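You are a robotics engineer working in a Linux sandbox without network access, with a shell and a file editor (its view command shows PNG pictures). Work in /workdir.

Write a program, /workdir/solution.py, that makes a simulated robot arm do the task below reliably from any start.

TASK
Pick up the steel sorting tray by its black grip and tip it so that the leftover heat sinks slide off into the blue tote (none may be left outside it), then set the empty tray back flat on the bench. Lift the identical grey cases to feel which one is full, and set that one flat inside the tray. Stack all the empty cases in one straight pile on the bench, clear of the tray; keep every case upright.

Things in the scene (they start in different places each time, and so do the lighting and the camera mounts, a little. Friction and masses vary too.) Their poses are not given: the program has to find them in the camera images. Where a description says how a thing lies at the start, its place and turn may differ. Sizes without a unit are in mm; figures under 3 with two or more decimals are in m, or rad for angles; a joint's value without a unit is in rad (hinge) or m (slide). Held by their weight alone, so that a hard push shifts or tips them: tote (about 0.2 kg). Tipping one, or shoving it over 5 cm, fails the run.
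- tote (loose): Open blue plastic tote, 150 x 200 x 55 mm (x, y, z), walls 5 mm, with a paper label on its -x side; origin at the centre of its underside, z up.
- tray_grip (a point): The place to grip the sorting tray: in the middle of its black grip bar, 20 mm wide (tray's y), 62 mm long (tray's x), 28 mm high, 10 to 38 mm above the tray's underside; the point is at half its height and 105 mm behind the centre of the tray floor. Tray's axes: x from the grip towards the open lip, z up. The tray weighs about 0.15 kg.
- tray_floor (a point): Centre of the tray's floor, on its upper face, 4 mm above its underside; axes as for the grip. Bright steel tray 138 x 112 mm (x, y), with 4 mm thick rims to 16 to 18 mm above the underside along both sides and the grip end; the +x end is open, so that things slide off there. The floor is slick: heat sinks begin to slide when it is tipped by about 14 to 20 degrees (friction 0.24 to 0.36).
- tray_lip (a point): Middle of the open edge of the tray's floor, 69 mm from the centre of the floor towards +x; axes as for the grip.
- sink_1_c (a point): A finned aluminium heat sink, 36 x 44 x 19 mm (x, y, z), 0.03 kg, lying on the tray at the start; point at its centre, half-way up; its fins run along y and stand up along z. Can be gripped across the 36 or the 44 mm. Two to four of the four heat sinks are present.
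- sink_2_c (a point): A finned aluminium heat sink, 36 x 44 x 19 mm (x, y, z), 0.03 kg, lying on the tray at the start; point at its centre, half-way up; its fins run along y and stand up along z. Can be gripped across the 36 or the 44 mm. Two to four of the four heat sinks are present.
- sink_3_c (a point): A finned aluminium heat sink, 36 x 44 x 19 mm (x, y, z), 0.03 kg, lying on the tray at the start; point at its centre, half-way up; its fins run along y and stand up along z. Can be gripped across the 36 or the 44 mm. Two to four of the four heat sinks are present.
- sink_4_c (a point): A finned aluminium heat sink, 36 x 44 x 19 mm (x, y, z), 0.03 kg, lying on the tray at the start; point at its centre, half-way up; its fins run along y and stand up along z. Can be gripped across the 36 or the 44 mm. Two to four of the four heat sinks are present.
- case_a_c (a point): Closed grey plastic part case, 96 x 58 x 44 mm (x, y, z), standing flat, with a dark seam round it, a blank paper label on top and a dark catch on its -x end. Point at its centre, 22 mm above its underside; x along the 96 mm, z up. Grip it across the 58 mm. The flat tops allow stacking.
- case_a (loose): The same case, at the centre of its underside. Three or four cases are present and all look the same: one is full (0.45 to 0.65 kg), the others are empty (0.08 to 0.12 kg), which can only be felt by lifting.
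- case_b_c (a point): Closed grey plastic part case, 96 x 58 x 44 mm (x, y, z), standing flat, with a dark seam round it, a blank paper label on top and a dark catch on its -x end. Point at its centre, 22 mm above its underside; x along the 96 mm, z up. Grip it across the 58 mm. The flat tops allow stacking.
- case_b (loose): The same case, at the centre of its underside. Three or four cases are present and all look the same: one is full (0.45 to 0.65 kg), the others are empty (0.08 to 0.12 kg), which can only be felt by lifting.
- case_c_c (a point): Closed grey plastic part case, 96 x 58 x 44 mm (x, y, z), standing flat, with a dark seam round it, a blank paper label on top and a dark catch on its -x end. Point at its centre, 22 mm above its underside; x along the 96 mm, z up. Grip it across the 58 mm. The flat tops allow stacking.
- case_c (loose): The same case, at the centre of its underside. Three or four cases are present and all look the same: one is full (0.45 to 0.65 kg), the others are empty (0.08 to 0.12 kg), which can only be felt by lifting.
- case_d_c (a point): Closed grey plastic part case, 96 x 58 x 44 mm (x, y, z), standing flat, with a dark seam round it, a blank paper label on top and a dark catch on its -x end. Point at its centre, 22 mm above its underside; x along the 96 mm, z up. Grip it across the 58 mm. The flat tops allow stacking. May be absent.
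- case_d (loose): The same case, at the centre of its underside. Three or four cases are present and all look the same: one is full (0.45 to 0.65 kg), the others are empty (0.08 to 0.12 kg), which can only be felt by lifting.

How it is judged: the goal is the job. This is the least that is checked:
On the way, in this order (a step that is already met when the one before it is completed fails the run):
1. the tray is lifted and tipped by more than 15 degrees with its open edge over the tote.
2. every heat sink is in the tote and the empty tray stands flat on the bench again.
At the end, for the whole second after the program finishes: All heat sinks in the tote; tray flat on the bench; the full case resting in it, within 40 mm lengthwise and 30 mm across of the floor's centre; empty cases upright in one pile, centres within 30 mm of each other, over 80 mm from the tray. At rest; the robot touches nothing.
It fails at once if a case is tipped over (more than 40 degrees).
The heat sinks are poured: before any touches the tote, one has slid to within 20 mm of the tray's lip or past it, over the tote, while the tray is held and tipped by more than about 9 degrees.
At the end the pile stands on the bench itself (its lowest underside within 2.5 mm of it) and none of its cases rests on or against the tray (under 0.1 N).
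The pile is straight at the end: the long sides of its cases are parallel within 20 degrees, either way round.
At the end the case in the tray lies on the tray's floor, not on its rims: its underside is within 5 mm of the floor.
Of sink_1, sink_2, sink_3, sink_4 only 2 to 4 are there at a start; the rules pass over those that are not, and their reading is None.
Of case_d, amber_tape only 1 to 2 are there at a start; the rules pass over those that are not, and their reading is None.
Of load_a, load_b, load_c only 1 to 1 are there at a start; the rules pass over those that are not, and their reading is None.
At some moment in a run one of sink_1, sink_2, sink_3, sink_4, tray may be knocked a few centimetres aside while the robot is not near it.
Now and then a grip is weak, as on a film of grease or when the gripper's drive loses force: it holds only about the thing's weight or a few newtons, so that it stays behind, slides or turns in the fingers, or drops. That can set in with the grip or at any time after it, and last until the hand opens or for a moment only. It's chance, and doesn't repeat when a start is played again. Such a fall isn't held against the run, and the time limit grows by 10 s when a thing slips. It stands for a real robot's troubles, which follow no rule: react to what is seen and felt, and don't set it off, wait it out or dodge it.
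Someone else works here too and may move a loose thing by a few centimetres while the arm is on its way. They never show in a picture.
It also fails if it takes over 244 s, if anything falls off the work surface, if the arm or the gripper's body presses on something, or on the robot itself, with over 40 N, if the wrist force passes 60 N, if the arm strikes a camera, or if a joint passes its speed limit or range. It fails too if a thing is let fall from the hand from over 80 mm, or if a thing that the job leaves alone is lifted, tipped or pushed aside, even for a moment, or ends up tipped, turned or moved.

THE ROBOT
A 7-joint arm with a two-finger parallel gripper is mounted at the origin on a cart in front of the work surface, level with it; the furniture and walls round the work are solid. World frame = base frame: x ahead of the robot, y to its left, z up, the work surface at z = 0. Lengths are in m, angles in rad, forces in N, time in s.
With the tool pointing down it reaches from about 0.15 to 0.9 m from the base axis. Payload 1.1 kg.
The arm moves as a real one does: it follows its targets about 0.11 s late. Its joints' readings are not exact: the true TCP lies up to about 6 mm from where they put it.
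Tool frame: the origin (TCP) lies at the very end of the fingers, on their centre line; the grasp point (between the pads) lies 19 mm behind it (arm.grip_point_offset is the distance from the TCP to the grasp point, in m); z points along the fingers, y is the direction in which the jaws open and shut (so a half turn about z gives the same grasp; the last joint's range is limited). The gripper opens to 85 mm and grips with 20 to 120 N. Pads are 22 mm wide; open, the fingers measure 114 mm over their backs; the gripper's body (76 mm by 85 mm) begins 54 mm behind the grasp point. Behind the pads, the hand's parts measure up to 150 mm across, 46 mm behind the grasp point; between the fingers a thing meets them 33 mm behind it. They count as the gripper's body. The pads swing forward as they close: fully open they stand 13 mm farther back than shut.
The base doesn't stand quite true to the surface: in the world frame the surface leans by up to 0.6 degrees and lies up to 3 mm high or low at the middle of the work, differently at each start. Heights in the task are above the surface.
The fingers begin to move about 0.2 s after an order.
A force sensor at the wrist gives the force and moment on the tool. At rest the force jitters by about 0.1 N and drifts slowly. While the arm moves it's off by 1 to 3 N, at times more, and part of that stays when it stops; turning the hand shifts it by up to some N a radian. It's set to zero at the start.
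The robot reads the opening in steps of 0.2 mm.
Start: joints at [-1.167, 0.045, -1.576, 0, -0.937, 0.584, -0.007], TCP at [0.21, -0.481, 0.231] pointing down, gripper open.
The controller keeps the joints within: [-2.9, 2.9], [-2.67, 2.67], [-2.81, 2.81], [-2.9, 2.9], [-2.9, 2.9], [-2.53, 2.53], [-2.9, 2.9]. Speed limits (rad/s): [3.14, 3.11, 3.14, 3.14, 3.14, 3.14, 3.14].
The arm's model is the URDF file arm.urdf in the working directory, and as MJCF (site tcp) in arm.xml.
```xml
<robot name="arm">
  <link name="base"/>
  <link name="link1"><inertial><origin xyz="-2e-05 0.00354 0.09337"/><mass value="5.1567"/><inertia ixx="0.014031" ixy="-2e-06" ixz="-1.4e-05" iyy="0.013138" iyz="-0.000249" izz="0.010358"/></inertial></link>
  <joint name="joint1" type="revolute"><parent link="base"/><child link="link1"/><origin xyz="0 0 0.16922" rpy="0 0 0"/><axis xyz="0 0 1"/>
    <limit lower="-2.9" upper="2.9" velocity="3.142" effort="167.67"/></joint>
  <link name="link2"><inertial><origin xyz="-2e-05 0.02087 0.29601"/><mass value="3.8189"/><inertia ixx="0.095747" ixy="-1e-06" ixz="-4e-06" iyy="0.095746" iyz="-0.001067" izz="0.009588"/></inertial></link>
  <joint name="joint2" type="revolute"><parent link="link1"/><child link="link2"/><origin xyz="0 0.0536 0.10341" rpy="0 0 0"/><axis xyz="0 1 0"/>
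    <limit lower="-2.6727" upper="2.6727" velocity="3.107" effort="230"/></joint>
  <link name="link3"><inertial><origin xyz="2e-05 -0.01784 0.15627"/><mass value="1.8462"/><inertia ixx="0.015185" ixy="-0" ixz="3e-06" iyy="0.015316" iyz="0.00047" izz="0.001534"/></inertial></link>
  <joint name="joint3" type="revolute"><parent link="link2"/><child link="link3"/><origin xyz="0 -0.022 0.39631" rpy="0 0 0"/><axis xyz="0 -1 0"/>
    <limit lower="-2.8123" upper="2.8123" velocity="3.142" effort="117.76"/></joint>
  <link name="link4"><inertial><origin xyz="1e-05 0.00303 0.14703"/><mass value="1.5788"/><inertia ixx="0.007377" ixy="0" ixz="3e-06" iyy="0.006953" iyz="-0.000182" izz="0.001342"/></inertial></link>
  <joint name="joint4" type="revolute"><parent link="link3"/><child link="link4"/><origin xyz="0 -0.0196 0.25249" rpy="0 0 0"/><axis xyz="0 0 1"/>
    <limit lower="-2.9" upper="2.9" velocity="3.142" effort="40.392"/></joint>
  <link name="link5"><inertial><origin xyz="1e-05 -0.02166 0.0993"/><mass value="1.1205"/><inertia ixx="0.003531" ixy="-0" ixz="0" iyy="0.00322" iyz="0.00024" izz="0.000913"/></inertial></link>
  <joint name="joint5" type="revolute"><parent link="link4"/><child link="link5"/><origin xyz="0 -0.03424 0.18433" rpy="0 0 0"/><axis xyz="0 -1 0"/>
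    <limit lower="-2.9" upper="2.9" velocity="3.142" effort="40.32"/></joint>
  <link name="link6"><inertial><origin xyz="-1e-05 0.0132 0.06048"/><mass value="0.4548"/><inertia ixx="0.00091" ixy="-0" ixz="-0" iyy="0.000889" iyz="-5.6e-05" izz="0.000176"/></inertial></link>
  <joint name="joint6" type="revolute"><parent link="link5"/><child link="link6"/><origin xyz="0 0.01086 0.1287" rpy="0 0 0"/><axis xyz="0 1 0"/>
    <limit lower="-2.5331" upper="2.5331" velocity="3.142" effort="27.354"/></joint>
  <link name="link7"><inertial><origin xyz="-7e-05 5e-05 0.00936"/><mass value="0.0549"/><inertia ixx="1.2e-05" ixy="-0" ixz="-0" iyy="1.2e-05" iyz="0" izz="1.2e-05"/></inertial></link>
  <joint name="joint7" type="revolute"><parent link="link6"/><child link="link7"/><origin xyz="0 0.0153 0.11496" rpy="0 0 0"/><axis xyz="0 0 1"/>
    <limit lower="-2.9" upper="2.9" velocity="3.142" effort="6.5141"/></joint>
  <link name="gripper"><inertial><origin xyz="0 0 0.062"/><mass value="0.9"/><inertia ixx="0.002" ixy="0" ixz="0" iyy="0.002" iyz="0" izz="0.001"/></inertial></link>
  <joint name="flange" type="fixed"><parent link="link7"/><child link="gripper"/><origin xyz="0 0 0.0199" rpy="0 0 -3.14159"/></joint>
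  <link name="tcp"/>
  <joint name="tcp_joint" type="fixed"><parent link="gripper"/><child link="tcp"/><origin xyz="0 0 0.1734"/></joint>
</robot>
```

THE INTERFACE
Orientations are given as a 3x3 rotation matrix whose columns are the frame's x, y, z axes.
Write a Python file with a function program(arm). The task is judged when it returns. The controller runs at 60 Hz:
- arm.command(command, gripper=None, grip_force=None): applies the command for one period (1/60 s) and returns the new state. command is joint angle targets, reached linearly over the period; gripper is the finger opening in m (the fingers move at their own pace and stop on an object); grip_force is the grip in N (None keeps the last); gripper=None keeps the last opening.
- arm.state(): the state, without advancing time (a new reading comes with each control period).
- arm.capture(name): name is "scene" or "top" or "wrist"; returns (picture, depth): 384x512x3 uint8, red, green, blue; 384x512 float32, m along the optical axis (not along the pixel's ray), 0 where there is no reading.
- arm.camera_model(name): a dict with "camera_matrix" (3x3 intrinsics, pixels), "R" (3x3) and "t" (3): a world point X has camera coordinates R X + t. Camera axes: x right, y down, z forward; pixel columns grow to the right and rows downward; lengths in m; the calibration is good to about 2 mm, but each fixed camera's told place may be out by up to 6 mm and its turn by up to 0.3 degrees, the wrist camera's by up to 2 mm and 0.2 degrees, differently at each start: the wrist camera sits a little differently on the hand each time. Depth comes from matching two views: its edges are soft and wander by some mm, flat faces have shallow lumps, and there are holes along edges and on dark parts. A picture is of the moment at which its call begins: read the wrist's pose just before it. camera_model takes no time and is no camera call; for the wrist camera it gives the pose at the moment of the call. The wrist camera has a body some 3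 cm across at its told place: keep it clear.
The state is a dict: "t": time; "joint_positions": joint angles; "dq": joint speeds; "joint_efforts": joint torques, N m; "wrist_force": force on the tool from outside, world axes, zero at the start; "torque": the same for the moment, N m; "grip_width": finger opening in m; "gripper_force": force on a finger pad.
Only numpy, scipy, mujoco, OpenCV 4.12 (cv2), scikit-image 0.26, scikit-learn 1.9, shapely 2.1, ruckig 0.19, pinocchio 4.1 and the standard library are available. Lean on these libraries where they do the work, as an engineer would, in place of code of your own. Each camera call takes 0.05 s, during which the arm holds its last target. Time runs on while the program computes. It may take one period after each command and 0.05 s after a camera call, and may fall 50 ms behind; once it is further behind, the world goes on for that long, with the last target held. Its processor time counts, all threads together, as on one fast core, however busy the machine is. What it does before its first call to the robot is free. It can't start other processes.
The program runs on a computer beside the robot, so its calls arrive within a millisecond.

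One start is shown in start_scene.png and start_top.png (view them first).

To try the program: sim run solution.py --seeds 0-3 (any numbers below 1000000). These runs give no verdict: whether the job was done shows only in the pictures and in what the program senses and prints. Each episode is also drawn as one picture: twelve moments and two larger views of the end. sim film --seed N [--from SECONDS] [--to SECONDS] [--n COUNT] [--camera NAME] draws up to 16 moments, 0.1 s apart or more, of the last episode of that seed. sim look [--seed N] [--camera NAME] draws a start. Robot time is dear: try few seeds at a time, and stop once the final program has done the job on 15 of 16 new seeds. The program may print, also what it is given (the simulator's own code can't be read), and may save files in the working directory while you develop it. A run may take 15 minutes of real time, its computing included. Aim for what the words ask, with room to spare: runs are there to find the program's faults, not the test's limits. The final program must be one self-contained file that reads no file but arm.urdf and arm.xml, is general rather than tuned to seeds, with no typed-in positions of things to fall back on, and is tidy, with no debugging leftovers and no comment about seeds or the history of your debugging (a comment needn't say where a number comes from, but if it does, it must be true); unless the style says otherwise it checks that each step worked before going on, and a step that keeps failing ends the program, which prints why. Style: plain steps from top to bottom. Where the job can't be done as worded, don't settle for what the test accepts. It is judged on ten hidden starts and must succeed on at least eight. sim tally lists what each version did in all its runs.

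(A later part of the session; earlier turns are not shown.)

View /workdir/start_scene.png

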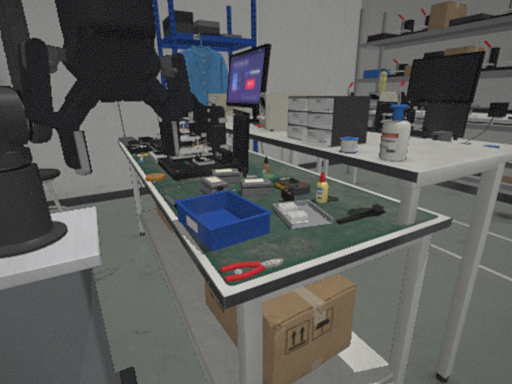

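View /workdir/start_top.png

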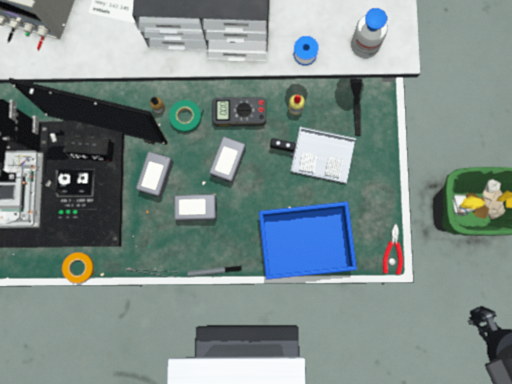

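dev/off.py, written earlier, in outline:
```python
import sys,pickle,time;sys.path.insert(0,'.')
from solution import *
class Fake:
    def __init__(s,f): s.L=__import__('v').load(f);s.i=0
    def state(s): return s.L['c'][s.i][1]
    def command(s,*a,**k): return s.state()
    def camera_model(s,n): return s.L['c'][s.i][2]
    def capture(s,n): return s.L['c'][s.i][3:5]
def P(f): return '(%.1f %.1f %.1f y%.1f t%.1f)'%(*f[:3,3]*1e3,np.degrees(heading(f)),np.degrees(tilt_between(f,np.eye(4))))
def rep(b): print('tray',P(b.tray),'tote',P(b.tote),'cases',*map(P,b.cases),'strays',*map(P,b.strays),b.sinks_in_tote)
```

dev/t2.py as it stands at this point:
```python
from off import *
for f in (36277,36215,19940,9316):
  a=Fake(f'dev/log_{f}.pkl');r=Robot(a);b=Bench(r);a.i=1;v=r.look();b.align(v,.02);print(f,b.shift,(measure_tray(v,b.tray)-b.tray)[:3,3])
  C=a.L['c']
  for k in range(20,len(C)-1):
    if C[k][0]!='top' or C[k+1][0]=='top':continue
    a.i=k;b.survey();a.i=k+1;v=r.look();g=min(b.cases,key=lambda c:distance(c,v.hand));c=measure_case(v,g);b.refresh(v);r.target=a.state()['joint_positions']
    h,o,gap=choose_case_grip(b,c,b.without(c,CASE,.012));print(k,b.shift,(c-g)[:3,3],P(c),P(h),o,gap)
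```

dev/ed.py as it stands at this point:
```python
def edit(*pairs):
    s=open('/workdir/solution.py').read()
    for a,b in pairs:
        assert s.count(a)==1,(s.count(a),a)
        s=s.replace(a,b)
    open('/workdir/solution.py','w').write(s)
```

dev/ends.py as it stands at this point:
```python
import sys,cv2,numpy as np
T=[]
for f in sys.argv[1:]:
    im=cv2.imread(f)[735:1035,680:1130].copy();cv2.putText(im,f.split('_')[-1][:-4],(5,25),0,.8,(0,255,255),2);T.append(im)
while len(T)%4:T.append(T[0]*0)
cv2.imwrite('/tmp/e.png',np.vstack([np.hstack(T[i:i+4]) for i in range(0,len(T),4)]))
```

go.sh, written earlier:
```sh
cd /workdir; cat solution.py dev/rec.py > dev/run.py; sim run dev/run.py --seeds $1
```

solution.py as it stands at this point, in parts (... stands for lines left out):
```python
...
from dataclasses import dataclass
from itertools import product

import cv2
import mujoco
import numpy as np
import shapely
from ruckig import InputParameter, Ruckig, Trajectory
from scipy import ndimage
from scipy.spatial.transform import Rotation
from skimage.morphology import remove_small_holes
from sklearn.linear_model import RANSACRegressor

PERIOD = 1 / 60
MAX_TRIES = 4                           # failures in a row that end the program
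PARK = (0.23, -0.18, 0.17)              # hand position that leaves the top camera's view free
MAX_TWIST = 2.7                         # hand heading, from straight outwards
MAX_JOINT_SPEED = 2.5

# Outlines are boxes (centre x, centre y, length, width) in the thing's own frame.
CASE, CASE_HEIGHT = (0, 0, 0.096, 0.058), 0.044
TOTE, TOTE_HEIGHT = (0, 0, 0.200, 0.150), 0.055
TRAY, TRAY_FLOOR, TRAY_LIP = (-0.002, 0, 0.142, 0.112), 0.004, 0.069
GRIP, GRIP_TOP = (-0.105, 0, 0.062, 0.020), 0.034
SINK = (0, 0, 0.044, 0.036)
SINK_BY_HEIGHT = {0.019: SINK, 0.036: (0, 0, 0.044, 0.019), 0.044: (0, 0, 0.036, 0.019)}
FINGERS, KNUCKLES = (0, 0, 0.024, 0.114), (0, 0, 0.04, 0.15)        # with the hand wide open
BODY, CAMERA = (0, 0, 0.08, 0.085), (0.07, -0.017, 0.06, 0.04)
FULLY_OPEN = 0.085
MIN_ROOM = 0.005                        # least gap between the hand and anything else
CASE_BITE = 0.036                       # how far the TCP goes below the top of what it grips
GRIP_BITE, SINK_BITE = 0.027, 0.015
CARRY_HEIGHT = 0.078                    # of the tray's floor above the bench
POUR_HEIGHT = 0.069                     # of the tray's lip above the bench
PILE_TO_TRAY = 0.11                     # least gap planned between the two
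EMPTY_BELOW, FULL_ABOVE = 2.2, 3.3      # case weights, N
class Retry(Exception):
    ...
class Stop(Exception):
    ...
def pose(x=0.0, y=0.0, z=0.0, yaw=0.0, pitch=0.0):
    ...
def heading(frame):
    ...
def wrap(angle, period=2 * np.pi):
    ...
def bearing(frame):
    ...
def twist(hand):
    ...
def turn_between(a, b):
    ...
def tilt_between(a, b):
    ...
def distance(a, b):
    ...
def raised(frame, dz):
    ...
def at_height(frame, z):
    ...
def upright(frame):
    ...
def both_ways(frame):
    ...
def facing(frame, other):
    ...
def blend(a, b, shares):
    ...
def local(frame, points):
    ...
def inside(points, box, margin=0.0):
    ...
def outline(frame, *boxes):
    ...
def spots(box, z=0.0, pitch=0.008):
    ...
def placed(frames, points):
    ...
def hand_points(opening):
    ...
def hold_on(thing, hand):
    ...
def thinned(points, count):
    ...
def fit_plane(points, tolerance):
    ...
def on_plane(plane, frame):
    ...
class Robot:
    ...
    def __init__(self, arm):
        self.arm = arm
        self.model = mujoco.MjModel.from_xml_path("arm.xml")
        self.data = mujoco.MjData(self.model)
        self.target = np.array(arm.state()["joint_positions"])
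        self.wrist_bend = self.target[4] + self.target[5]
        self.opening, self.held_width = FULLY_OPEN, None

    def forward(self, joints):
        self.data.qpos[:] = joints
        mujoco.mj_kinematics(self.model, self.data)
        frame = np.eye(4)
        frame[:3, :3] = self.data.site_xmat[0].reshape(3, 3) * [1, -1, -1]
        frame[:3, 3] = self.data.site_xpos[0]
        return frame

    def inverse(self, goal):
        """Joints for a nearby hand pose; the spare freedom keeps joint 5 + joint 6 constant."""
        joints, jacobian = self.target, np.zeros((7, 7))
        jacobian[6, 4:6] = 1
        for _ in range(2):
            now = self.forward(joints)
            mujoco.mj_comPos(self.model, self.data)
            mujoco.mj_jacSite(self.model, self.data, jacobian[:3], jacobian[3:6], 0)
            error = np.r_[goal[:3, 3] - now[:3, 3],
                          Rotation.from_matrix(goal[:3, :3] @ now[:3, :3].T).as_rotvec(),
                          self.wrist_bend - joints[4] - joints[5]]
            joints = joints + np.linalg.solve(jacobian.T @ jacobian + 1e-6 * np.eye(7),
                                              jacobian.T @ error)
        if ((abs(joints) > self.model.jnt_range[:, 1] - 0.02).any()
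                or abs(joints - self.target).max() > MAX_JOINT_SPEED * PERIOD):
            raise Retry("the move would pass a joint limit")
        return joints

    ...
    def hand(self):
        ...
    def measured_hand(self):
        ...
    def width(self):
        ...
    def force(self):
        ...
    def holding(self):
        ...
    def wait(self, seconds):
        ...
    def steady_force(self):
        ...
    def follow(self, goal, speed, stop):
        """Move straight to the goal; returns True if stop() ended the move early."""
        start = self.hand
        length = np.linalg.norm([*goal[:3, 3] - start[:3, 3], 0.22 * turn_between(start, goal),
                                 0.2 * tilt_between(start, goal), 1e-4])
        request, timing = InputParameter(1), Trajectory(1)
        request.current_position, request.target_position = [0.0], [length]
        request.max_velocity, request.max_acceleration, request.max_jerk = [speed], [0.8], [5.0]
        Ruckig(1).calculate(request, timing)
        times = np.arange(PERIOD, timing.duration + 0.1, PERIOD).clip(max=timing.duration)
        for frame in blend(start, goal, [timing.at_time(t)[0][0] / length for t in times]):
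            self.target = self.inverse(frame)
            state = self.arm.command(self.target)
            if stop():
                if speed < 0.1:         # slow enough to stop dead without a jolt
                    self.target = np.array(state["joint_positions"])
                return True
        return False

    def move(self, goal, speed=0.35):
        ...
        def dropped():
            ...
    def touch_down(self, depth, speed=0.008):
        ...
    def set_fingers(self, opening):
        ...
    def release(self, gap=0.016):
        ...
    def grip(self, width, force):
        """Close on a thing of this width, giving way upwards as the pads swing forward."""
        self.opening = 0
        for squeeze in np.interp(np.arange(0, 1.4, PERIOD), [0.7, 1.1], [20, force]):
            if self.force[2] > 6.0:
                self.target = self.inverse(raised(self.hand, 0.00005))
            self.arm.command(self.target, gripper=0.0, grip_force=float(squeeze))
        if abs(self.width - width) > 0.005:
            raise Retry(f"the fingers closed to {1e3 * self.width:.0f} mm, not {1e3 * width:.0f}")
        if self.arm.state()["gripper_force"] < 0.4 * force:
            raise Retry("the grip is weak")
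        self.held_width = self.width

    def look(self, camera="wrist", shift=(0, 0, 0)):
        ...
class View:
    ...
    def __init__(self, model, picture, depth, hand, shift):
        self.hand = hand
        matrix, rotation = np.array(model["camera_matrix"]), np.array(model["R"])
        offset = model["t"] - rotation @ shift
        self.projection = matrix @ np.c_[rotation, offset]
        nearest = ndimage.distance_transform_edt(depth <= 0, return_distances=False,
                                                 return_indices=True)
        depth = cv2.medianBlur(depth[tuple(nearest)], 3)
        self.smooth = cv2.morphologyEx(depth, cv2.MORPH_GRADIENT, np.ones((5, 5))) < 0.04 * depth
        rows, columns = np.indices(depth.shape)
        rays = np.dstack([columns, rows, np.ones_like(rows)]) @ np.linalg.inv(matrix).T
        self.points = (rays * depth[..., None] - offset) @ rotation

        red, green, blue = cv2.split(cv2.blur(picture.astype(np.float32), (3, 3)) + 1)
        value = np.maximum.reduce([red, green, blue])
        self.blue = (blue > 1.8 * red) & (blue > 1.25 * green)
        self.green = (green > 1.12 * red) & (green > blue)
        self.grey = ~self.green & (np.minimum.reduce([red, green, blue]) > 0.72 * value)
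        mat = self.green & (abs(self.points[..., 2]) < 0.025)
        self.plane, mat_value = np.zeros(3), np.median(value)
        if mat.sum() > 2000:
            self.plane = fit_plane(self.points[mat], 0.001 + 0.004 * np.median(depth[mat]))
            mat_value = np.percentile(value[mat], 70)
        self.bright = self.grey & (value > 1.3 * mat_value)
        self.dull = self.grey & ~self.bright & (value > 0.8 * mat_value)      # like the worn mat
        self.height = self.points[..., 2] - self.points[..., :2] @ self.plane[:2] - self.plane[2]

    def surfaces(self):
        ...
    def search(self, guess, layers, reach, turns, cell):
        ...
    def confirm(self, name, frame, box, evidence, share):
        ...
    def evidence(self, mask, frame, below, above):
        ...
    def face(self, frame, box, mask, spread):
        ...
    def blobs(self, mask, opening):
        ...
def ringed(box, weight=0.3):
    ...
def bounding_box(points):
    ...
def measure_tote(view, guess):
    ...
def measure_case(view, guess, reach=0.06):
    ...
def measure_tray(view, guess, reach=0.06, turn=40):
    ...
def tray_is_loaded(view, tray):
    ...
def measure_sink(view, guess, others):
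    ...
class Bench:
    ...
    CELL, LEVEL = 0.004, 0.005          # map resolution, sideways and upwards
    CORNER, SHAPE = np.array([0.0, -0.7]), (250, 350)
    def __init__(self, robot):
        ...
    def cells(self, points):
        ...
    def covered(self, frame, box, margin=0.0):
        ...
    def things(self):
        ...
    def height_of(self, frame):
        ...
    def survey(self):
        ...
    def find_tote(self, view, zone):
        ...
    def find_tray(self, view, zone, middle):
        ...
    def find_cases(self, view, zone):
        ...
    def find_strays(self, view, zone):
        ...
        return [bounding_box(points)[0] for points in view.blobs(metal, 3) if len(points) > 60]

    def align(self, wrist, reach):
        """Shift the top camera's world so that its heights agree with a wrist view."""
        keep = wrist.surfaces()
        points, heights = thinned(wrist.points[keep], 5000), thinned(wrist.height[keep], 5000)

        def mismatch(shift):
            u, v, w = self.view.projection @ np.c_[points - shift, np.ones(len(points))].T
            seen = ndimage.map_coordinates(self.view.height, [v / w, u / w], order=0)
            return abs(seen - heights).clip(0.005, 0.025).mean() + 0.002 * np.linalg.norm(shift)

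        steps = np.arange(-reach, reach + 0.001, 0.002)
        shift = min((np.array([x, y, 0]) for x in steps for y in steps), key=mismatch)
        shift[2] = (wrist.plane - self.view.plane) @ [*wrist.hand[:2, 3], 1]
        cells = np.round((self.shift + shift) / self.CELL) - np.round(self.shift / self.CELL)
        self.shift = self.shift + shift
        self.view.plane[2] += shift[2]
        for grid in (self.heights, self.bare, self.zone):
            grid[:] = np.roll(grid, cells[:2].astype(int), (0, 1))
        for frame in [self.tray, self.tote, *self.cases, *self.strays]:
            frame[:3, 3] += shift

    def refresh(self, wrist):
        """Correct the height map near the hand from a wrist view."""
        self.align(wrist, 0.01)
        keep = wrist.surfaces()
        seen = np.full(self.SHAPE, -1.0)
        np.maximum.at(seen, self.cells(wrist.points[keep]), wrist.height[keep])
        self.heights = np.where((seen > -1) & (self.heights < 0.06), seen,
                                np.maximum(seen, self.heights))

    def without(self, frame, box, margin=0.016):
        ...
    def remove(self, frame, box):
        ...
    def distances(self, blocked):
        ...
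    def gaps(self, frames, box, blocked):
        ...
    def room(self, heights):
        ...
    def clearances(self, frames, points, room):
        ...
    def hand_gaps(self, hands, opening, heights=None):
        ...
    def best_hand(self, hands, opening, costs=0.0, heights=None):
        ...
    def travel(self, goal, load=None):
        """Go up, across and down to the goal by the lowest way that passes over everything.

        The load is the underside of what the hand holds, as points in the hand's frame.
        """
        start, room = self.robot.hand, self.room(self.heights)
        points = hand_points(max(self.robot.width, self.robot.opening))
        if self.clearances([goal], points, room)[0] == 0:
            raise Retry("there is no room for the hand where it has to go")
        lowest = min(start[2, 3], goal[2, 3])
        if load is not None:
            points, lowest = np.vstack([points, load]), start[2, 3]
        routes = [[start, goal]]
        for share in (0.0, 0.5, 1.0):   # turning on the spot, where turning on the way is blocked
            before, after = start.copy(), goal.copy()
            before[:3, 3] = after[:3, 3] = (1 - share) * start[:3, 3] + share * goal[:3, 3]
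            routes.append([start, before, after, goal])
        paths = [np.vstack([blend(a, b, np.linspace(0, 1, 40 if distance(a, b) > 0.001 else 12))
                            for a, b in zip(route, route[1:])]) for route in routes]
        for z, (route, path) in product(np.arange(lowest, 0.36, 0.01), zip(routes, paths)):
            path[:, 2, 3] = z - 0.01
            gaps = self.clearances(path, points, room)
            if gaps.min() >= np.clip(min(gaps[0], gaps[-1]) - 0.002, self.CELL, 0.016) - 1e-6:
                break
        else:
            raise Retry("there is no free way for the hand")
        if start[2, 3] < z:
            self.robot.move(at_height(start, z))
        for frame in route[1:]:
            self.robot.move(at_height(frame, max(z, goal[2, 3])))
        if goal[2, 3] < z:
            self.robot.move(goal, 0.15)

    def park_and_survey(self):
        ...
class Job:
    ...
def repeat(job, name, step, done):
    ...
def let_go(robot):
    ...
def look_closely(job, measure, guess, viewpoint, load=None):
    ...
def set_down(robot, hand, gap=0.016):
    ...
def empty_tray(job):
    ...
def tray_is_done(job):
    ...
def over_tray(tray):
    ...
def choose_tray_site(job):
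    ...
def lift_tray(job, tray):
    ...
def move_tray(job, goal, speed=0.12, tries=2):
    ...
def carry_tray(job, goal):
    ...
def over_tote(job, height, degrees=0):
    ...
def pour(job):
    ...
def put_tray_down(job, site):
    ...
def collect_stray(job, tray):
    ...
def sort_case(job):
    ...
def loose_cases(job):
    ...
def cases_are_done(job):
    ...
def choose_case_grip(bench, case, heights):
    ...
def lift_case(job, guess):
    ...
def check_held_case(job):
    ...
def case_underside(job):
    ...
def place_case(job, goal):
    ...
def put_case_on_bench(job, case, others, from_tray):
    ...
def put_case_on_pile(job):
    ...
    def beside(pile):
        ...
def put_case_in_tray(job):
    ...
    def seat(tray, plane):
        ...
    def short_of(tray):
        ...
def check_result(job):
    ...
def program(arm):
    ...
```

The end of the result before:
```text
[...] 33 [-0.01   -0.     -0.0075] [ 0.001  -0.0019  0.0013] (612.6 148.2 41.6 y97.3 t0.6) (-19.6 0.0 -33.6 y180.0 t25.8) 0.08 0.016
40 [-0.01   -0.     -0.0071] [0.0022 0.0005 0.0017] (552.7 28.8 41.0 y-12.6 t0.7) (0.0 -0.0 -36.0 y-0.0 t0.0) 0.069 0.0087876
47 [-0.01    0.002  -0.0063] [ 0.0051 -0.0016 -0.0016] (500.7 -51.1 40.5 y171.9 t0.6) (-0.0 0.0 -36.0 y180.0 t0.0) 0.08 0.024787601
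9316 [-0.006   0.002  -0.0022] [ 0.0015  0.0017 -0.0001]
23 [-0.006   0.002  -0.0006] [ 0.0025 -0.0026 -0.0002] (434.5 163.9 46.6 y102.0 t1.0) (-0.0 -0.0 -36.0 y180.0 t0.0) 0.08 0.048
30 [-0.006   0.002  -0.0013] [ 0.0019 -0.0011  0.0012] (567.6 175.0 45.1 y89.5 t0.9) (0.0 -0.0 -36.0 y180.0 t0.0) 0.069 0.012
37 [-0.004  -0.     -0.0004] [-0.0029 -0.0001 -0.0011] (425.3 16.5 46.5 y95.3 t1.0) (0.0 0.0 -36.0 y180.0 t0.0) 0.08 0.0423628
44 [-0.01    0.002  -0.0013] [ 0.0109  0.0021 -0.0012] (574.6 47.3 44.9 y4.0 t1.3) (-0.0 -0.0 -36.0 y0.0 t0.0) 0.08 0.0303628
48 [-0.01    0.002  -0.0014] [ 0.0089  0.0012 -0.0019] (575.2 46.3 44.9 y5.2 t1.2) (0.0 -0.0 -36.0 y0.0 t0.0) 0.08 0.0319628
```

```bash
cd /workdir; cat > dev/t2.py <<'E'
from off import *
T=[]
for f,ks in ((36277,(0,39)),(36215,(0,33)),(19940,(0,33)),(9316,(30,44))):
  a=Fake(f'dev/log_{f}.pkl');r=Robot(a);b=Bench(r);V=b.view
  for c in b.cases:
    n=inside(local(c,V.points),CASE,.012);print(np.argwhere(n&(V.height>.022)).mean(0)-np.argwhere(n&V.grey).mean(0),end=' ')
  print()
  for k in ks:
    a.i=k;b.survey();a.i=k+1;v=r.look();b.align(v,.02);keep=v.surfaces();seen=np.zeros(b.SHAPE);np.maximum.at(seen,b.cells(v.points[keep]),v.height[keep]+.004)
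    T.append(np.dstack([seen*0,(seen*4500).clip(0,255),(b.heights*4500).clip(0,255)])[200:90:-1,245:100:-1])
cv2.imwrite('/tmp/m.png',cv2.resize(np.uint8(np.vstack([np.hstack(T[:4]),np.hstack(T[4:])])),None,fx=3.4,fy=3.4,interpolation=0))
E
python3 dev/t2.py
```

View /tmp/m.png

```text
[0.2785 0.5143] [-0.3783  1.0808] [0.0938 0.2401] [0.4914 0.627 ] 
[-1.645   0.1016] [0.6694 0.0752] [0.5801 0.3946] [-1.5639  0.33  ] 
[-0.9294  0.8493] [0.5057 0.3804] [-0.2179 -0.3346] [1.4618 0.3661] 
[ 0.3113 -0.0826] [0.0787 0.2514] [-0.1984  0.8688] [-0.42    0.7671]
```

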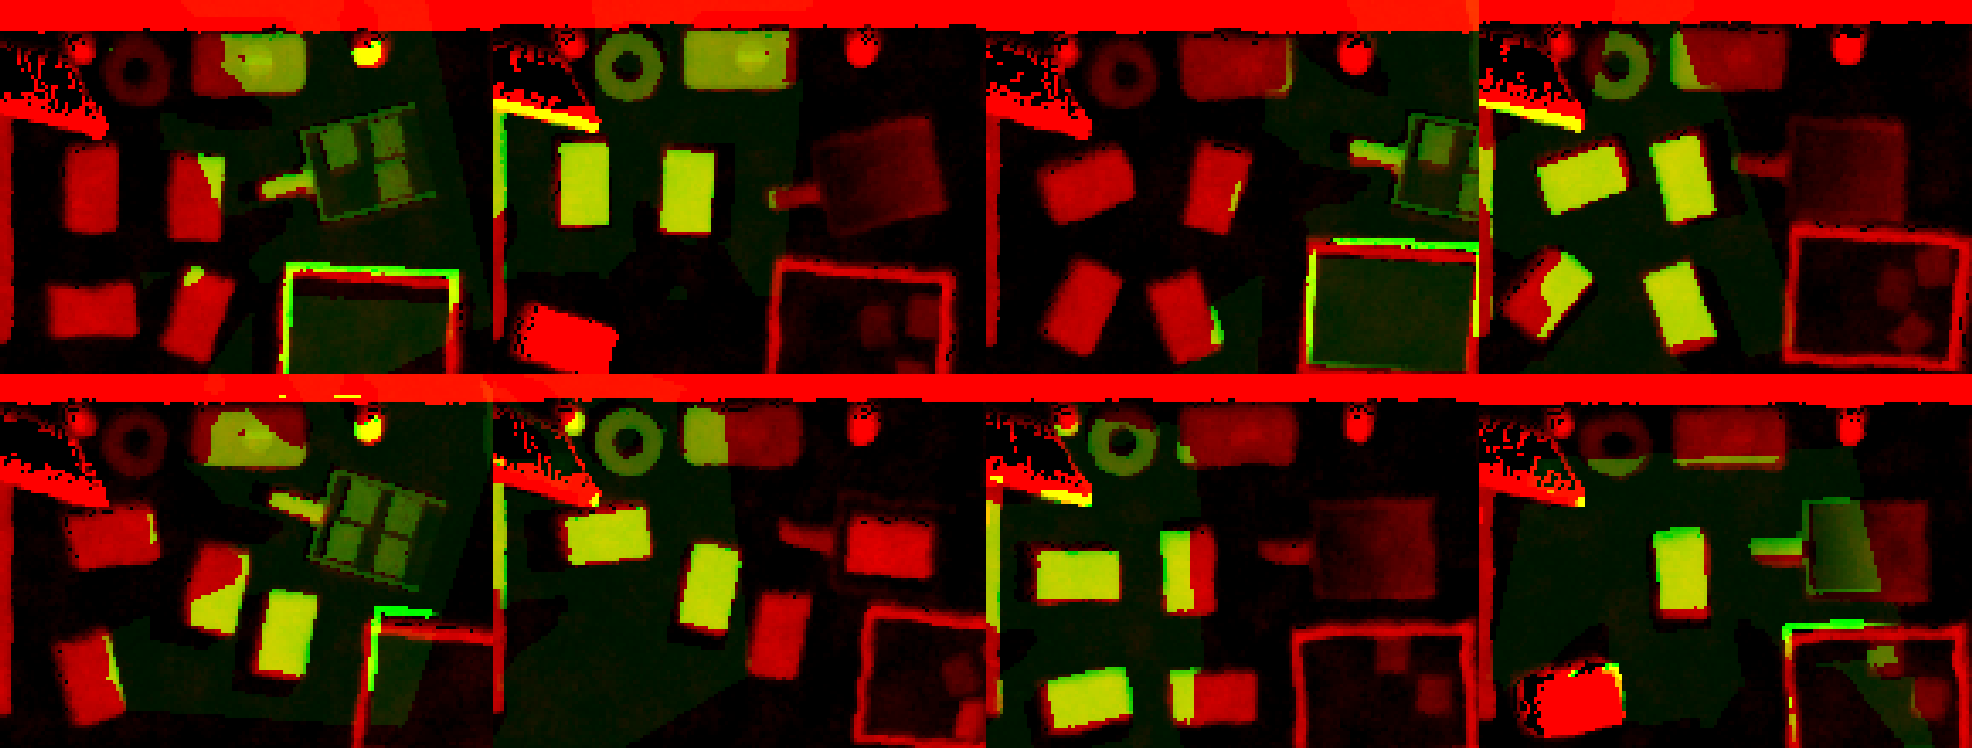

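```bash
cd /workdir/dev; python3 - <<'E'
from ed import edit
edit(("""        keep = wrist.surfaces()
        points, heights""","""        level = cv2.morphologyEx(wrist.height, cv2.MORPH_GRADIENT, np.ones((5, 5))) < 0.003
        keep = wrist.surfaces() & level
        points, heights"""))
E
cd ..; cat > dev/t2.py <<'E'
from off import *
for f in (36277,36215,19940,9316,18999,97875,8439):
  a=Fake(f'dev/log_{f}.pkl');r=Robot(a);b=Bench(r);a.i=1;v=r.look();b.align(v,.02);print(f,b.shift,(measure_tray(v,b.tray)-b.tray)[:3,3])
  C=a.L['c']
  for k in range(20,len(C)-1):
    if C[k][0]!='top' or C[k+1][0]=='top':continue
    a.i=k;b.survey();a.i=k+1;v=r.look();g=min(b.cases,key=lambda c:distance(c,v.hand));c=measure_case(v,g);b.refresh(v)
    print('  ',k,b.shift,(c-g)[:3,3])
E
python3 dev/t2.py;  sh dev/go.sh 9-12
```

```text
36277 [-0.004  -0.     -0.0028] [ 0.0001  0.     -0.0008]
   25 [-0.004  -0.     -0.0021] [-0.001  -0.      0.0005]
   32 [-0.008   0.002  -0.0014] [ 0.0043 -0.0011  0.    ]
   39 [-0.004  -0.     -0.0038] [0.001  0.0021 0.0009]
   46 [-0.006  -0.     -0.0029] [ 0.006   0.002  -0.0005]
   53 [-0.006 -0.    -0.003] [0.004  0.002  0.0008]
   60 [-0.008  0.004 -0.003] [ 0.0052 -0.0023  0.0014]
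36215 [-0.008   0.008  -0.0067] [ 0.007  -0.0056 -0.0016]
   26 [-0.004   0.002  -0.0065] [ 0.0034  0.0029 -0.0019]
   33 [-0.002   0.002  -0.0063] [0.0002 0.0029 0.0009]
   35 [-0.002   0.002  -0.0069] [0.0016 0.0016 0.0008]
   42 [-0.004  -0.002  -0.0071] [-0.0008  0.0055  0.001 ]
   49 [-0.004   0.004  -0.0063] [0.0029 0.0004 0.0013]
   56 [-0.006   0.006  -0.0066] [ 0.0065  0.001  -0.0012]
19940 [-0.008 -0.    -0.007] [ 0.     -0.     -0.0022]
   25 [-0.01   -0.002  -0.0069] [ 0.0039  0.0025 -0.001 ]
   33 [-0.01    0.002  -0.0075] [ 0.001  -0.0039  0.0013]
   40 [-0.01   -0.002  -0.0071] [0.0026 0.0024 0.0017]
   47 [-0.01   -0.     -0.0063] [ 0.0054  0.0004 -0.0016]
9316 [-0.01    0.004  -0.0022] [ 0.0052 -0.0001 -0.0001]
   23 [-0.004   0.002  -0.0006] [ 0.001  -0.0029 -0.0002]
   30 [-0.006   0.002  -0.0013] [ 0.002  -0.001   0.0011]
   37 [-0.006   0.002  -0.0005] [-0.0009 -0.0021 -0.0009]
   44 [-0.01    0.004  -0.0015] [ 0.0109  0.0002 -0.001 ]
   48 [-0.008   0.004  -0.0014] [ 0.0072 -0.0008 -0.0019]
18999 [-0.004   0.006  -0.0041] [-0.0004 -0.0019 -0.001 ]
   25 [-0.004   0.004  -0.0026] [ 0.0011 -0.0018  0.0001]
   32 [-0.004   0.004  -0.0029] [ 0.0027  0.0024 -0.0006]
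   39 [-0.006   0.006  -0.0034] [ 0.0053  0.0011 -0.0025]
   46 [-0.004   0.008  -0.0034] [ 0.0037 -0.0002  0.001 ]
97875 [-0.002   0.002  -0.0004] [ 0.0072 -0.0008  0.0003]
   24 [-0.    -0.002  0.   ] [ 0.0021  0.0028 -0.0008]
   31 [-0.    -0.002 -0.001] [0.0058 0.0043 0.0006]
   38 [ 0.002  -0.     -0.0002] [ 0.0002  0.0001 -0.0006]
   45 [ 0.002  -0.     -0.0002] [ 0.0006 -0.0021 -0.0013]
8439 [ 0.002  -0.      0.0061] [-0.0083  0.0003  0.001 ]
   24 [-0.006  -0.      0.0063] [0.0067 0.0015 0.0001]
   31 [-0.006  -0.004   0.0066] [0.0044 0.0016 0.0005]
   38 [-0.008  -0.      0.0061] [0.     0.0033 0.0003]
   45 [-0.006   0.004   0.0061] [ 0.0027  0.0003 -0.0001]
seed 9: ran (119.54 s, 4.61 s of it while the program computed)
  peaks (forces smoothed over 0.04 s; joint_speed as a share of its limit): {'wrist_N': 21.16, 'joint_speed': 0.37}; upsets: ['tote was moved 22 mm at 2.0 s', 'tray knocked at 36.1 s']
  printed:
    [35.2 #25] the empty tray is back on the bench, leaning 9.1 degrees
    [46.0 #29] the case weighs 0.9 N
    [63.9 #36] the case weighs 5.8 N
    [83.7 #43] the case weighs 1.1 N
    [104.9 #50] the case weighs 1.2 N
    [117.7 #54] done: 3 empty cases are stacked 169 mm from the tray
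    [118.2 #-1] dev/log_79709.pkl
seed 10: ran (146.91 s, 6.28 s of it while the program computed)
  peaks (forces smoothed over 0.04 s; joint_speed as a share of its limit): {'wrist_N': 20.84, 'joint_speed': 0.33}; upsets: ['sink_3 knocked at 18.6 s']
  printed:
    [33.9 #23] the empty tray is back on the bench, leaning 9.1 degrees
    [45.3 #27] the case weighs 1.2 N
    [63.2 #34] the case weighs 6.0 N
    [81.6 #41] the case weighs 6.1 N
    [100.3 #47] sorting the cases: the grip is weak
    [113.3 #51] the case weighs 1.2 N
    [133.5 #58] the case weighs 1.1 N
    [145.1 #62] done: 3 empty cases are stacked 224 mm from the tray
    [145.6 #-1] dev/log_33854.pkl
seed 11: ran (182.83 s, 7.68 s of it while the program computed)
  peaks (forces smoothed over 0.04 s; joint_speed as a share of its limit): {'wrist_N': 21.14, 'joint_speed': 0.69}; upsets: ['sink_4 knocked at 20.9 s']
  printed:
    [32.8 #22] the empty tray is back on the bench, leaning 9.1 degrees
    [44.1 #26] the case weighs 6.1 N
    [68.0 #33] the case weighs 1.1 N
    [73.6 #33] sorting the cases: the move would pass a joint limit
    [86.7 #37] the case weighs 1.1 N
    [104.9 #44] the case weighs 1.1 N
    [124.9 #51] the case weighs 1.3 N
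    [132.5 #51] sorting the cases: the move would pass a joint limit
    [149.2 #55] the case weighs 1.2 N
    [169.4 #62] the case weighs 1.3 N
    [180.9 #66] done: 3 empty cases are stacked 198 mm from the tray
    [181.5 #-1] dev/log_18274.pkl
seed 12: ran (119.82 s, 4.47 s of it while the program computed)
  peaks (forces smoothed over 0.04 s; joint_speed as a share of its limit): {'wrist_N': 19.41, 'joint_speed': 0.42}; upsets: ['sink_2 knocked at 18.9 s']
  printed:
    [35.6 #25] the empty tray is back on the bench, leaning 9.1 degrees
    [47.3 #29] the case weighs 1.0 N
    [66.9 #36] the case weighs 1.4 N
    [86.5 #43] the case weighs 1.2 N
    [106.5 #50] the case weighs 5.7 N
    [118.0 #54] done: 3 empty cases are stacked 317 mm from the tray
    [118.5 #-1] dev/log_78439.pkl
seed 9 drawn, picture: /workdir/pics/film_16_9.png
seed 10 drawn, picture: /workdir/pics/film_16_10.png
seed 11 drawn, picture: /workdir/pics/film_16_11.png
seed 12 drawn, picture: /workdir/pics/film_16_12.png
4 run
```

```bash
cd /workdir/dev; python3 - <<'E'
from ed import edit
edit(("        self.blue = (blue","        self.tint = (green - red) / (green + red)\n        self.blue = (blue"),
("so that its heights agree","so that its colours agree"),
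("points, heights = thinned(wrist.points[keep], 5000), thinned(wrist.height[keep], 5000)","points, tints = thinned(wrist.points[keep], 5000), thinned(wrist.tint[keep], 5000)"),
("""            seen = ndimage.map_coordinates(self.view.height, [v / w, u / w], order=0)
            return abs(seen - heights).clip(0.005, 0.025).mean() + 0.002 * np.linalg.norm(shift)
""","""            seen = ndimage.map_coordinates(self.view.tint, [v / w, u / w], order=1)
            return np.corrcoef(seen.clip(-0.05, 0.25), tints.clip(-0.05, 0.25))[0, 1]
"""),("def mismatch","def agreement"),("shift = min((np.array([x, y, 0]) for x in steps for y in steps), key=mismatch)","shift = max((np.array([x, y, 0]) for x in steps for y in steps), key=agreement)"))
E
cd ..; python3 dev/t2.py | cut -c1-70 | paste - -; cat > dev/t3.py <<'E'
from off import *
a=Fake(f'dev/log_18274.pkl');r=Robot(a)
for lo,hi in((68,71),(125,130)):
  for q,s in [x for x in a.L['s'] if lo<x[1]['t']<hi][::15]: print(round(s['t'],2),q,P(r.forward(q)),twist(r.forward(q)))
E
python3 dev/t3.py; python3 dev/ends.py pics/film_16_*
```

View /tmp/e.png

```text
36277 [-0.006   0.004  -0.0028] [ 0.0019 -0.0037 -0.0008]	   25 [-0.006  -0.002  -0.0021] [0.0001 0.002  0.0004]
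   32 [-0.008 -0.    -0.002] [0.0042 0.0015 0.0005]	   39 [-0.006  -0.002  -0.0038] [0.003  0.0041 0.0009]
   46 [-0.006  -0.002  -0.0031] [ 0.006   0.004  -0.0003]	   53 [-0.006  -0.002  -0.0031] [0.004  0.004  0.0009]
   60 [-0.006  -0.     -0.0029] [0.0034 0.0017 0.0013]	36215 [-0.004   0.006  -0.0067] [ 0.0033 -0.0038 -0.0016]
   26 [-0.004   0.002  -0.0065] [ 0.0037  0.0025 -0.0019]	   33 [-0.002  -0.     -0.0062] [0.0002 0.0049 0.0007]
   35 [-0.002  -0.     -0.0068] [0.0018 0.0038 0.0007]	   42 [-0.004  -0.002  -0.0072] [-0.0014  0.0057  0.001 ]
   49 [-0.004   0.002  -0.0063] [0.0029 0.0024 0.0013]	   56 [-0.004   0.004  -0.0066] [ 0.0043  0.002  -0.0012]
19940 [-0.01   0.002 -0.007] [ 0.0013 -0.0025 -0.0022]	   25 [-0.01   -0.004  -0.0068] [ 0.0034  0.0048 -0.001 ]
   33 [-0.01    0.002  -0.0075] [ 0.0017 -0.0038  0.0012]	   40 [-0.012  -0.     -0.0069] [0.0046 0.0004 0.0015]
   47 [-0.01   -0.002  -0.0063] [ 0.0051  0.0021 -0.0015]	9316 [-0.008   0.004  -0.0022] [ 0.0042  0.0001 -0.0001]
   23 [-0.004  -0.     -0.0006] [ 0.0008 -0.0002 -0.0002]	   30 [-0.006  -0.     -0.0013] [0.002  0.001  0.0011]
   37 [-0.006  -0.     -0.0005] [-0.001  -0.0001 -0.0009]	   44 [-0.006  -0.     -0.0015] [ 0.0069  0.0042 -0.001 ]
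   48 [-0.006  -0.     -0.0014] [ 0.0046  0.0036 -0.0018]	18999 [-0.006   0.008  -0.0041] [ 0.0013 -0.0033 -0.001 ]
   25 [-0.004   0.004  -0.0026] [ 0.0019 -0.0021  0.0001]	   32 [-0.004   0.004  -0.0029] [ 0.0027  0.0024 -0.0006]
   39 [-0.004   0.006  -0.0034] [ 0.0033  0.0011 -0.0025]	   46 [-0.004   0.006  -0.0034] [0.0033 0.0025 0.001 ]
97875 [-0.      0.002  -0.0004] [ 0.0051 -0.0001  0.0003]	   24 [-0.    -0.002  0.   ] [ 0.0027  0.0032 -0.0008]
   31 [ 0.002 -0.002 -0.001] [0.0038 0.0043 0.0006]	   38 [-0.     -0.002  -0.0002] [ 0.002   0.0014 -0.0005]
   45 [ 0.002  -0.002  -0.0003] [ 0.0011  0.0004 -0.0013]	8439 [-0.004   0.002   0.0061] [-0.0028 -0.0016  0.0011]
   24 [-0.006  -0.      0.0064] [0.0063 0.0018 0.0001]	   31 [-0.004  -0.002   0.0065] [ 0.0024 -0.0004  0.0005]
   38 [-0.006  -0.004   0.0062] [-0.0013  0.0075  0.0002]	   45 [-0.006   0.002   0.0062] [ 0.0028  0.0026 -0.0002]
68.35 [ 0.4604  0.1761 -2.1037 -0.7724 -0.4036  0.0511  1.1709] (608.5 163.9 24.3 y-4.7 t34.5) -0.3449907936594965
68.6 [ 0.4421  0.1522 -2.129  -0.734  -0.3834  0.0309  1.0756] (603.3 164.6 24.8 y-1.5 t34.6) -0.2921025200176737
68.9 [ 0.4047  0.1131 -2.1663 -0.6189 -0.3512 -0.0013  0.8577] (594.3 165.8 25.9 y4.1 t34.6) -0.200082880702245
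69.15 [ 0.4405  0.1399 -2.129  -0.7208 -0.3855  0.033   1.0555] (604.0 164.6 30.7 y-1.2 t34.8) -0.2876836473122921
69.4 [ 0.4604  0.1594 -2.1009 -0.759  -0.4092  0.0567  1.1527] (610.3 163.7 33.8 y-4.7 t34.9) -0.3439210631448937
69.65 [ 0.4605  0.1619 -2.1015 -0.7633 -0.4082  0.0557  1.1577] (610.3 163.7 32.6 y-4.7 t34.9) -0.3440648897637648
69.9 [ 0.4608  0.1693 -2.1035 -0.7766 -0.4049  0.0524  1.1728] (610.3 163.7 28.8 y-4.7 t34.9) -0.34406488978784067
70.15 [ 0.4611  0.1757 -2.1051 -0.7884 -0.4021  0.0496  1.1861] (610.3 163.7 25.6 y-4.7 t34.9) -0.34406488976330873
70.4 [ 0.4616  0.1883 -2.1082 -0.812  -0.3968  0.0443  1.2127] (610.3 163.7 19.3 y-4.7 t34.9) -0.3440648897629348
70.65 [ 0.4621  0.2011 -2.1111 -0.837  -0.3916  0.0391  1.2406] (610.3 163.7 13.1 y-4.7 t34.9) -0.3440648897627723
70.9 [ 0.4624  0.21   -2.113  -0.8547 -0.3882  0.0357  1.2603] (610.3 163.7 8.8 y-4.7 t34.9) -0.3440648897878389
125.34 [ 0.4445  0.1746 -2.1025 -0.7413 -0.3946  0.0421  1.115 ] (610.7 163.1 24.2 y-3.6 t34.4) -0.3234652202525581
125.59 [ 0.4226  0.148  -2.131  -0.7314 -0.3883  0.0358  1.0885] (604.4 149.8 25.1 y-3.6 t34.4) -0.30544580784637576
125.84 [ 0.3165  0.0375 -2.2394 -0.6496 -0.3633  0.0108  0.925 ] (577.8 94.3 28.7 y-3.6 t34.4) -0.22426030534211305
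126.09 [ 0.1344 -0.0988 -2.3495 -0.3952 -0.3393 -0.0132  0.5308] (543.7 23.1 33.3 y-3.6 t34.4) -0.10497401000872131
126.34 [ 0.0205 -0.1595 -2.39   -0.192  -0.336  -0.0166  0.2421] (527.0 -11.7 35.6 y-3.6 t34.4) -0.040327733853152026
126.59 [ 0.0118 -0.1635 -2.3925 -0.1761 -0.3361 -0.0165  0.2198] (525.9 -14.1 35.7 y-3.6 t34.4) -0.035620370585622396
126.89 [-0.026  -0.1655 -2.3911 -0.0315 -0.3343 -0.0182  0.0171] (525.9 -14.1 35.7 y-1.2 t34.4) 0.005858773435427622
127.14 [ 0.0329 -0.1427 -2.3746 -0.1468 -0.3333 -0.0193  0.1786] (533.4 1.5 35.7 y-1.4 t34.4) -0.027442997978530226
127.39 [ 0.2187 -0.045  -2.2974 -0.4838 -0.3476 -0.005   0.6645] (561.4 59.5 35.7 y-2.2 t34.5) -0.143892822680026
127.64 [ 0.3826  0.0869 -2.1709 -0.676  -0.3836  0.031   0.9929] (595.2 129.5 35.7 y-3.1 t34.6) -0.2688204070401574
127.89 [ 0.4416  0.1491 -2.1027 -0.713  -0.4022  0.0496  1.0795] (610.6 161.3 35.7 y-3.6 t34.6) -0.32041491964454405
128.14 [ 0.4445  0.1526 -2.0989 -0.7145 -0.4032  0.0506  1.0836] (611.4 163.0 35.7 y-3.6 t34.6) -0.32311722926565034
128.39 [ 0.4447  0.1562 -2.0999 -0.7209 -0.4014  0.0489  1.0908] (611.4 163.0 33.8 y-3.6 t34.6) -0.3231172292658391
128.64 [ 0.4451  0.1644 -2.1021 -0.7355 -0.3977  0.0451  1.1073] (611.4 163.0 29.7 y-3.6 t34.6) -0.3231172292360971
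128.89 [ 0.4451  0.1662 -2.1026 -0.7389 -0.3968  0.0443  1.1111] (611.4 163.0 28.7 y-3.6 t34.6) -0.3231172292647413
129.14 [ 0.4456  0.1774 -2.1055 -0.7597 -0.3918  0.0393  1.1344] (611.4 163.0 23.1 y-3.6 t34.6) -0.3231172292356632
129.39 [ 0.4462  0.1901 -2.1085 -0.7841 -0.3863  0.0338  1.1616] (611.4 163.0 16.8 y-3.6 t34.6) -0.3231172292347795
129.64 [ 0.4467  0.2029 -2.1114 -0.8099 -0.381   0.0285  1.1902] (611.4 163.0 10.6 y-3.6 t34.6) -0.32311722923411956
129.89 [ 0.4469  0.2066 -2.1122 -0.8175 -0.3795  0.027   1.1985] (611.4 163.0 8.8 y-3.6 t34.6) -0.3231172292658391
```

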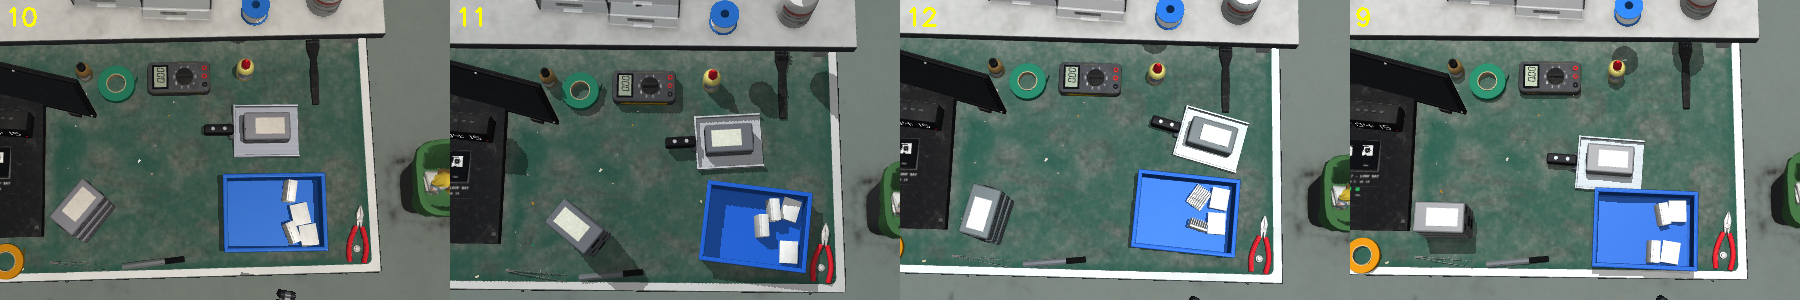

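```bash
cd /workdir/dev; python3 - <<'E'
from ed import edit
def between(a,b,new):
    s=open('../solution.py').read();i=s.index(a);j=s.index(b,i)
    open('../solution.py','w').write(s[:i]+new+s[j:])
between("    def inverse(","    @property",'''    def inverse(self, goal, joints):
        """Joints for a hand pose near that of the given joints; joint 5 is left as it is."""
        jacobian = np.zeros((6, 7))
        for _ in range(3):
            now = self.forward(joints)
            mujoco.mj_comPos(self.model, self.data)
            mujoco.mj_jacSite(self.model, self.data, jacobian[:3], jacobian[3:], 0)
            jacobian[:, 4] = 0
            error = np.r_[goal[:3, 3] - now[:3, 3],
                          Rotation.from_matrix(goal[:3, :3] @ now[:3, :3].T).as_rotvec()]
            joints = joints + np.linalg.lstsq(jacobian, error, rcond=1e-4)[0]
        if np.linalg.norm(error) > 1e-3 or (abs(joints) > self.model.jnt_range[:, 1] - 0.02).any():
            raise Retry("the move is out of the arm's range")
        return joints

''')
between("        request, timing =","            if stop():",'''        shares = np.linspace(0, 1, int(length / 0.004) + 2)
        path = [self.target]
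        for frame in blend(start, goal, shares[1:]):
            path.append(self.inverse(frame, path[-1]))
        path = CubicSpline(shares, path)
        length = max(length, abs(path(shares, 1)).max() * speed / MAX_JOINT_SPEED)
        request, timing = InputParameter(1), Trajectory(1)
        request.current_position, request.target_position = [0.0], [length]
        request.max_velocity, request.max_acceleration, request.max_jerk = [speed], [0.8], [5.0]
        Ruckig(1).calculate(request, timing)
        for t in np.arange(PERIOD, timing.duration + 0.1, PERIOD).clip(max=timing.duration):
            self.target = path(timing.at_time(t)[0][0] / length)
            state = self.arm.command(self.target)
''')
edit(("MAX_JOINT_SPEED = 2.5","MAX_JOINT_SPEED = 1.8"),("from scipy.spatial","from scipy.interpolate import CubicSpline\nfrom scipy.spatial"),
("        self.wrist_bend = self.target[4] + self.target[5]\n",""),
("raised(self.hand, 0.00005))","raised(self.hand, 0.00005), self.target)"),
("            routes.append([start, before, after, goal])\n","""            if all(abs(twist(a)) < MAX_TWIST and abs(turn_between(a, b)) < 0.1
                   for a, b in ((before, start), (after, goal))):
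                routes.append([start, before, after, goal])
"""))
E
cat > inj.py <<'E'

_p2 = program
def program(arm):
    fn, nth, delay, extra = FAULT
    S = dict(n=0, t=None, on=False, done=False)
    orig = globals()[fn]
    def hook(*a, **k):
        S['n'] += 1
        if S['n'] == nth: S['t'] = arm.state()['t'] + delay
        return orig(*a, **k)
    globals()[fn] = hook
    class B:
        state, camera_model, capture = staticmethod(arm.state), staticmethod(arm.camera_model), staticmethod(arm.capture)
        def command(s, q, gripper=None, grip_force=None):
            if S['t'] and not S['done'] and arm.state()['t'] > S['t']:
                S['done'] = True; gripper = extra; print('INJECT')
            return arm.command(q, gripper=gripper, grip_force=grip_force)
    _p2(B())
E
cat > inj.sh <<'E'
cd /workdir; (cat solution.py; echo "FAULT=$2"; cat dev/inj.py dev/rec.py) > dev/run_$1.py; sim run dev/run_$1.py --seeds $1
E
sh inj.sh 13 "('pour',1,0.7,0.0202)"; sh inj.sh 14 "('pour',1,6.5,0.0202)"; sh inj.sh 15 "('put_case_on_pile',1,3.6,0.066)"
```

```text
seed 13: ran (183.1 s, 7.25 s of it while the program computed)
  peaks (forces smoothed over 0.04 s; joint_speed as a share of its limit): {'wrist_N': 18.06, 'joint_speed': 0.5}; upsets: ['tote was moved 32 mm at 1.5 s', 'sink_1 knocked at 58.3 s']
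  printed:
    [8.7 #3] emptying the tray: the tray turns in the fingers
    [24.4 #9] INJECT
    [27.1 #12] emptying the tray: the tray is not where it was expected
    [74.1 #35] the empty tray is back on the bench, leaning 9.1 degrees
    [85.6 #39] sorting the cases: the case slides in the fingers
    [104.4 #43] the case weighs 1.1 N
    [128.1 #50] the case weighs 1.2 N
    [147.7 #57] the case weighs 5.8 N
    [169.6 #64] the case weighs 1.0 N
    [181.2 #68] done: 3 empty cases are stacked 155 mm from the tray
    [181.8 #-1] dev/log_2468.pkl
seed 13 drawn, picture: /workdir/pics/film_17_13.png
1 run
seed 14: ran (139.01 s, 6.06 s of it while the program computed)
  peaks (forces smoothed over 0.04 s; joint_speed as a share of its limit): {'wrist_N': 19.38, 'joint_speed': 0.43}; upsets: ['tray knocked at 44.4 s']
  printed:
    [16.7 #11] INJECT
    [18.1 #13] emptying the tray: the tray turns in the fingers
    [32.6 #16] emptying the tray: the hand met something
    [41.1 #19] emptying the tray: the hand met something
    [75.7 #40] the empty tray is back on the bench, leaning 9.1 degrees
    [87.2 #44] the case weighs 5.6 N
    [108.3 #51] the case weighs 1.1 N
    [126.3 #58] the case weighs 1.3 N
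    [137.2 #62] done: 2 empty cases are stacked 193 mm from the tray
    [137.7 #-1] dev/log_5130.pkl
seed 14 drawn, picture: /workdir/pics/film_18_14.png
1 run
seed 15: ran (207.34 s, 8.79 s of it while the program computed)
  peaks (forces smoothed over 0.04 s; joint_speed as a share of its limit): {'wrist_N': 18.35, 'joint_speed': 0.54}; upsets: ['tray knocked at 34.8 s']
  printed:
    [33.9 #23] the empty tray is back on the bench, leaning 9.1 degrees
    [45.3 #27] the case weighs 1.3 N
    [62.8 #34] the case weighs 1.1 N
    [66.4 #35] INJECT
    [73.7 #36] sorting the cases: nothing was felt underneath when setting down
    [90.5 #40] the case weighs 1.3 N
    [100.3 #41] sorting the cases: the case is not where it was expected
    [114.0 #45] the case weighs 5.9 N
    [135.0 #52] the case weighs 1.2 N
    [138.0 #53] sorting the cases: there is no room for the hand where it has to go
    [155.0 #56] sorting the cases: the grip is weak
    [168.8 #59] sorting the cases: the case was moved
    [183.2 #63] the case weighs 1.4 N
    [195.6 #67] sorting the cases: no loose case is in view, but 2 of 4 are stacked and one is in the tray
    [198.8 #68] sorting the cases: no loose case is in view, but 2 of 4 are stacked and one is in the tray
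    [202.1 #69] sorting the cases: no loose case is in view, but 2 of 4 are stacked and one is in the tray
    [205.4 #70] sorting the cases: no loose case is in view, but 2 of 4 are stacked and one is in the tray
    [205.4 #70] stopped: sorting the cases failed 4 times in a row: no loose case is in view, but 2 of 4 are stacked and one is in the tray
    [206.0 #-1] dev/log_74134.pkl
seed 15 drawn, picture: /workdir/pics/film_19_15.png
1 run
```

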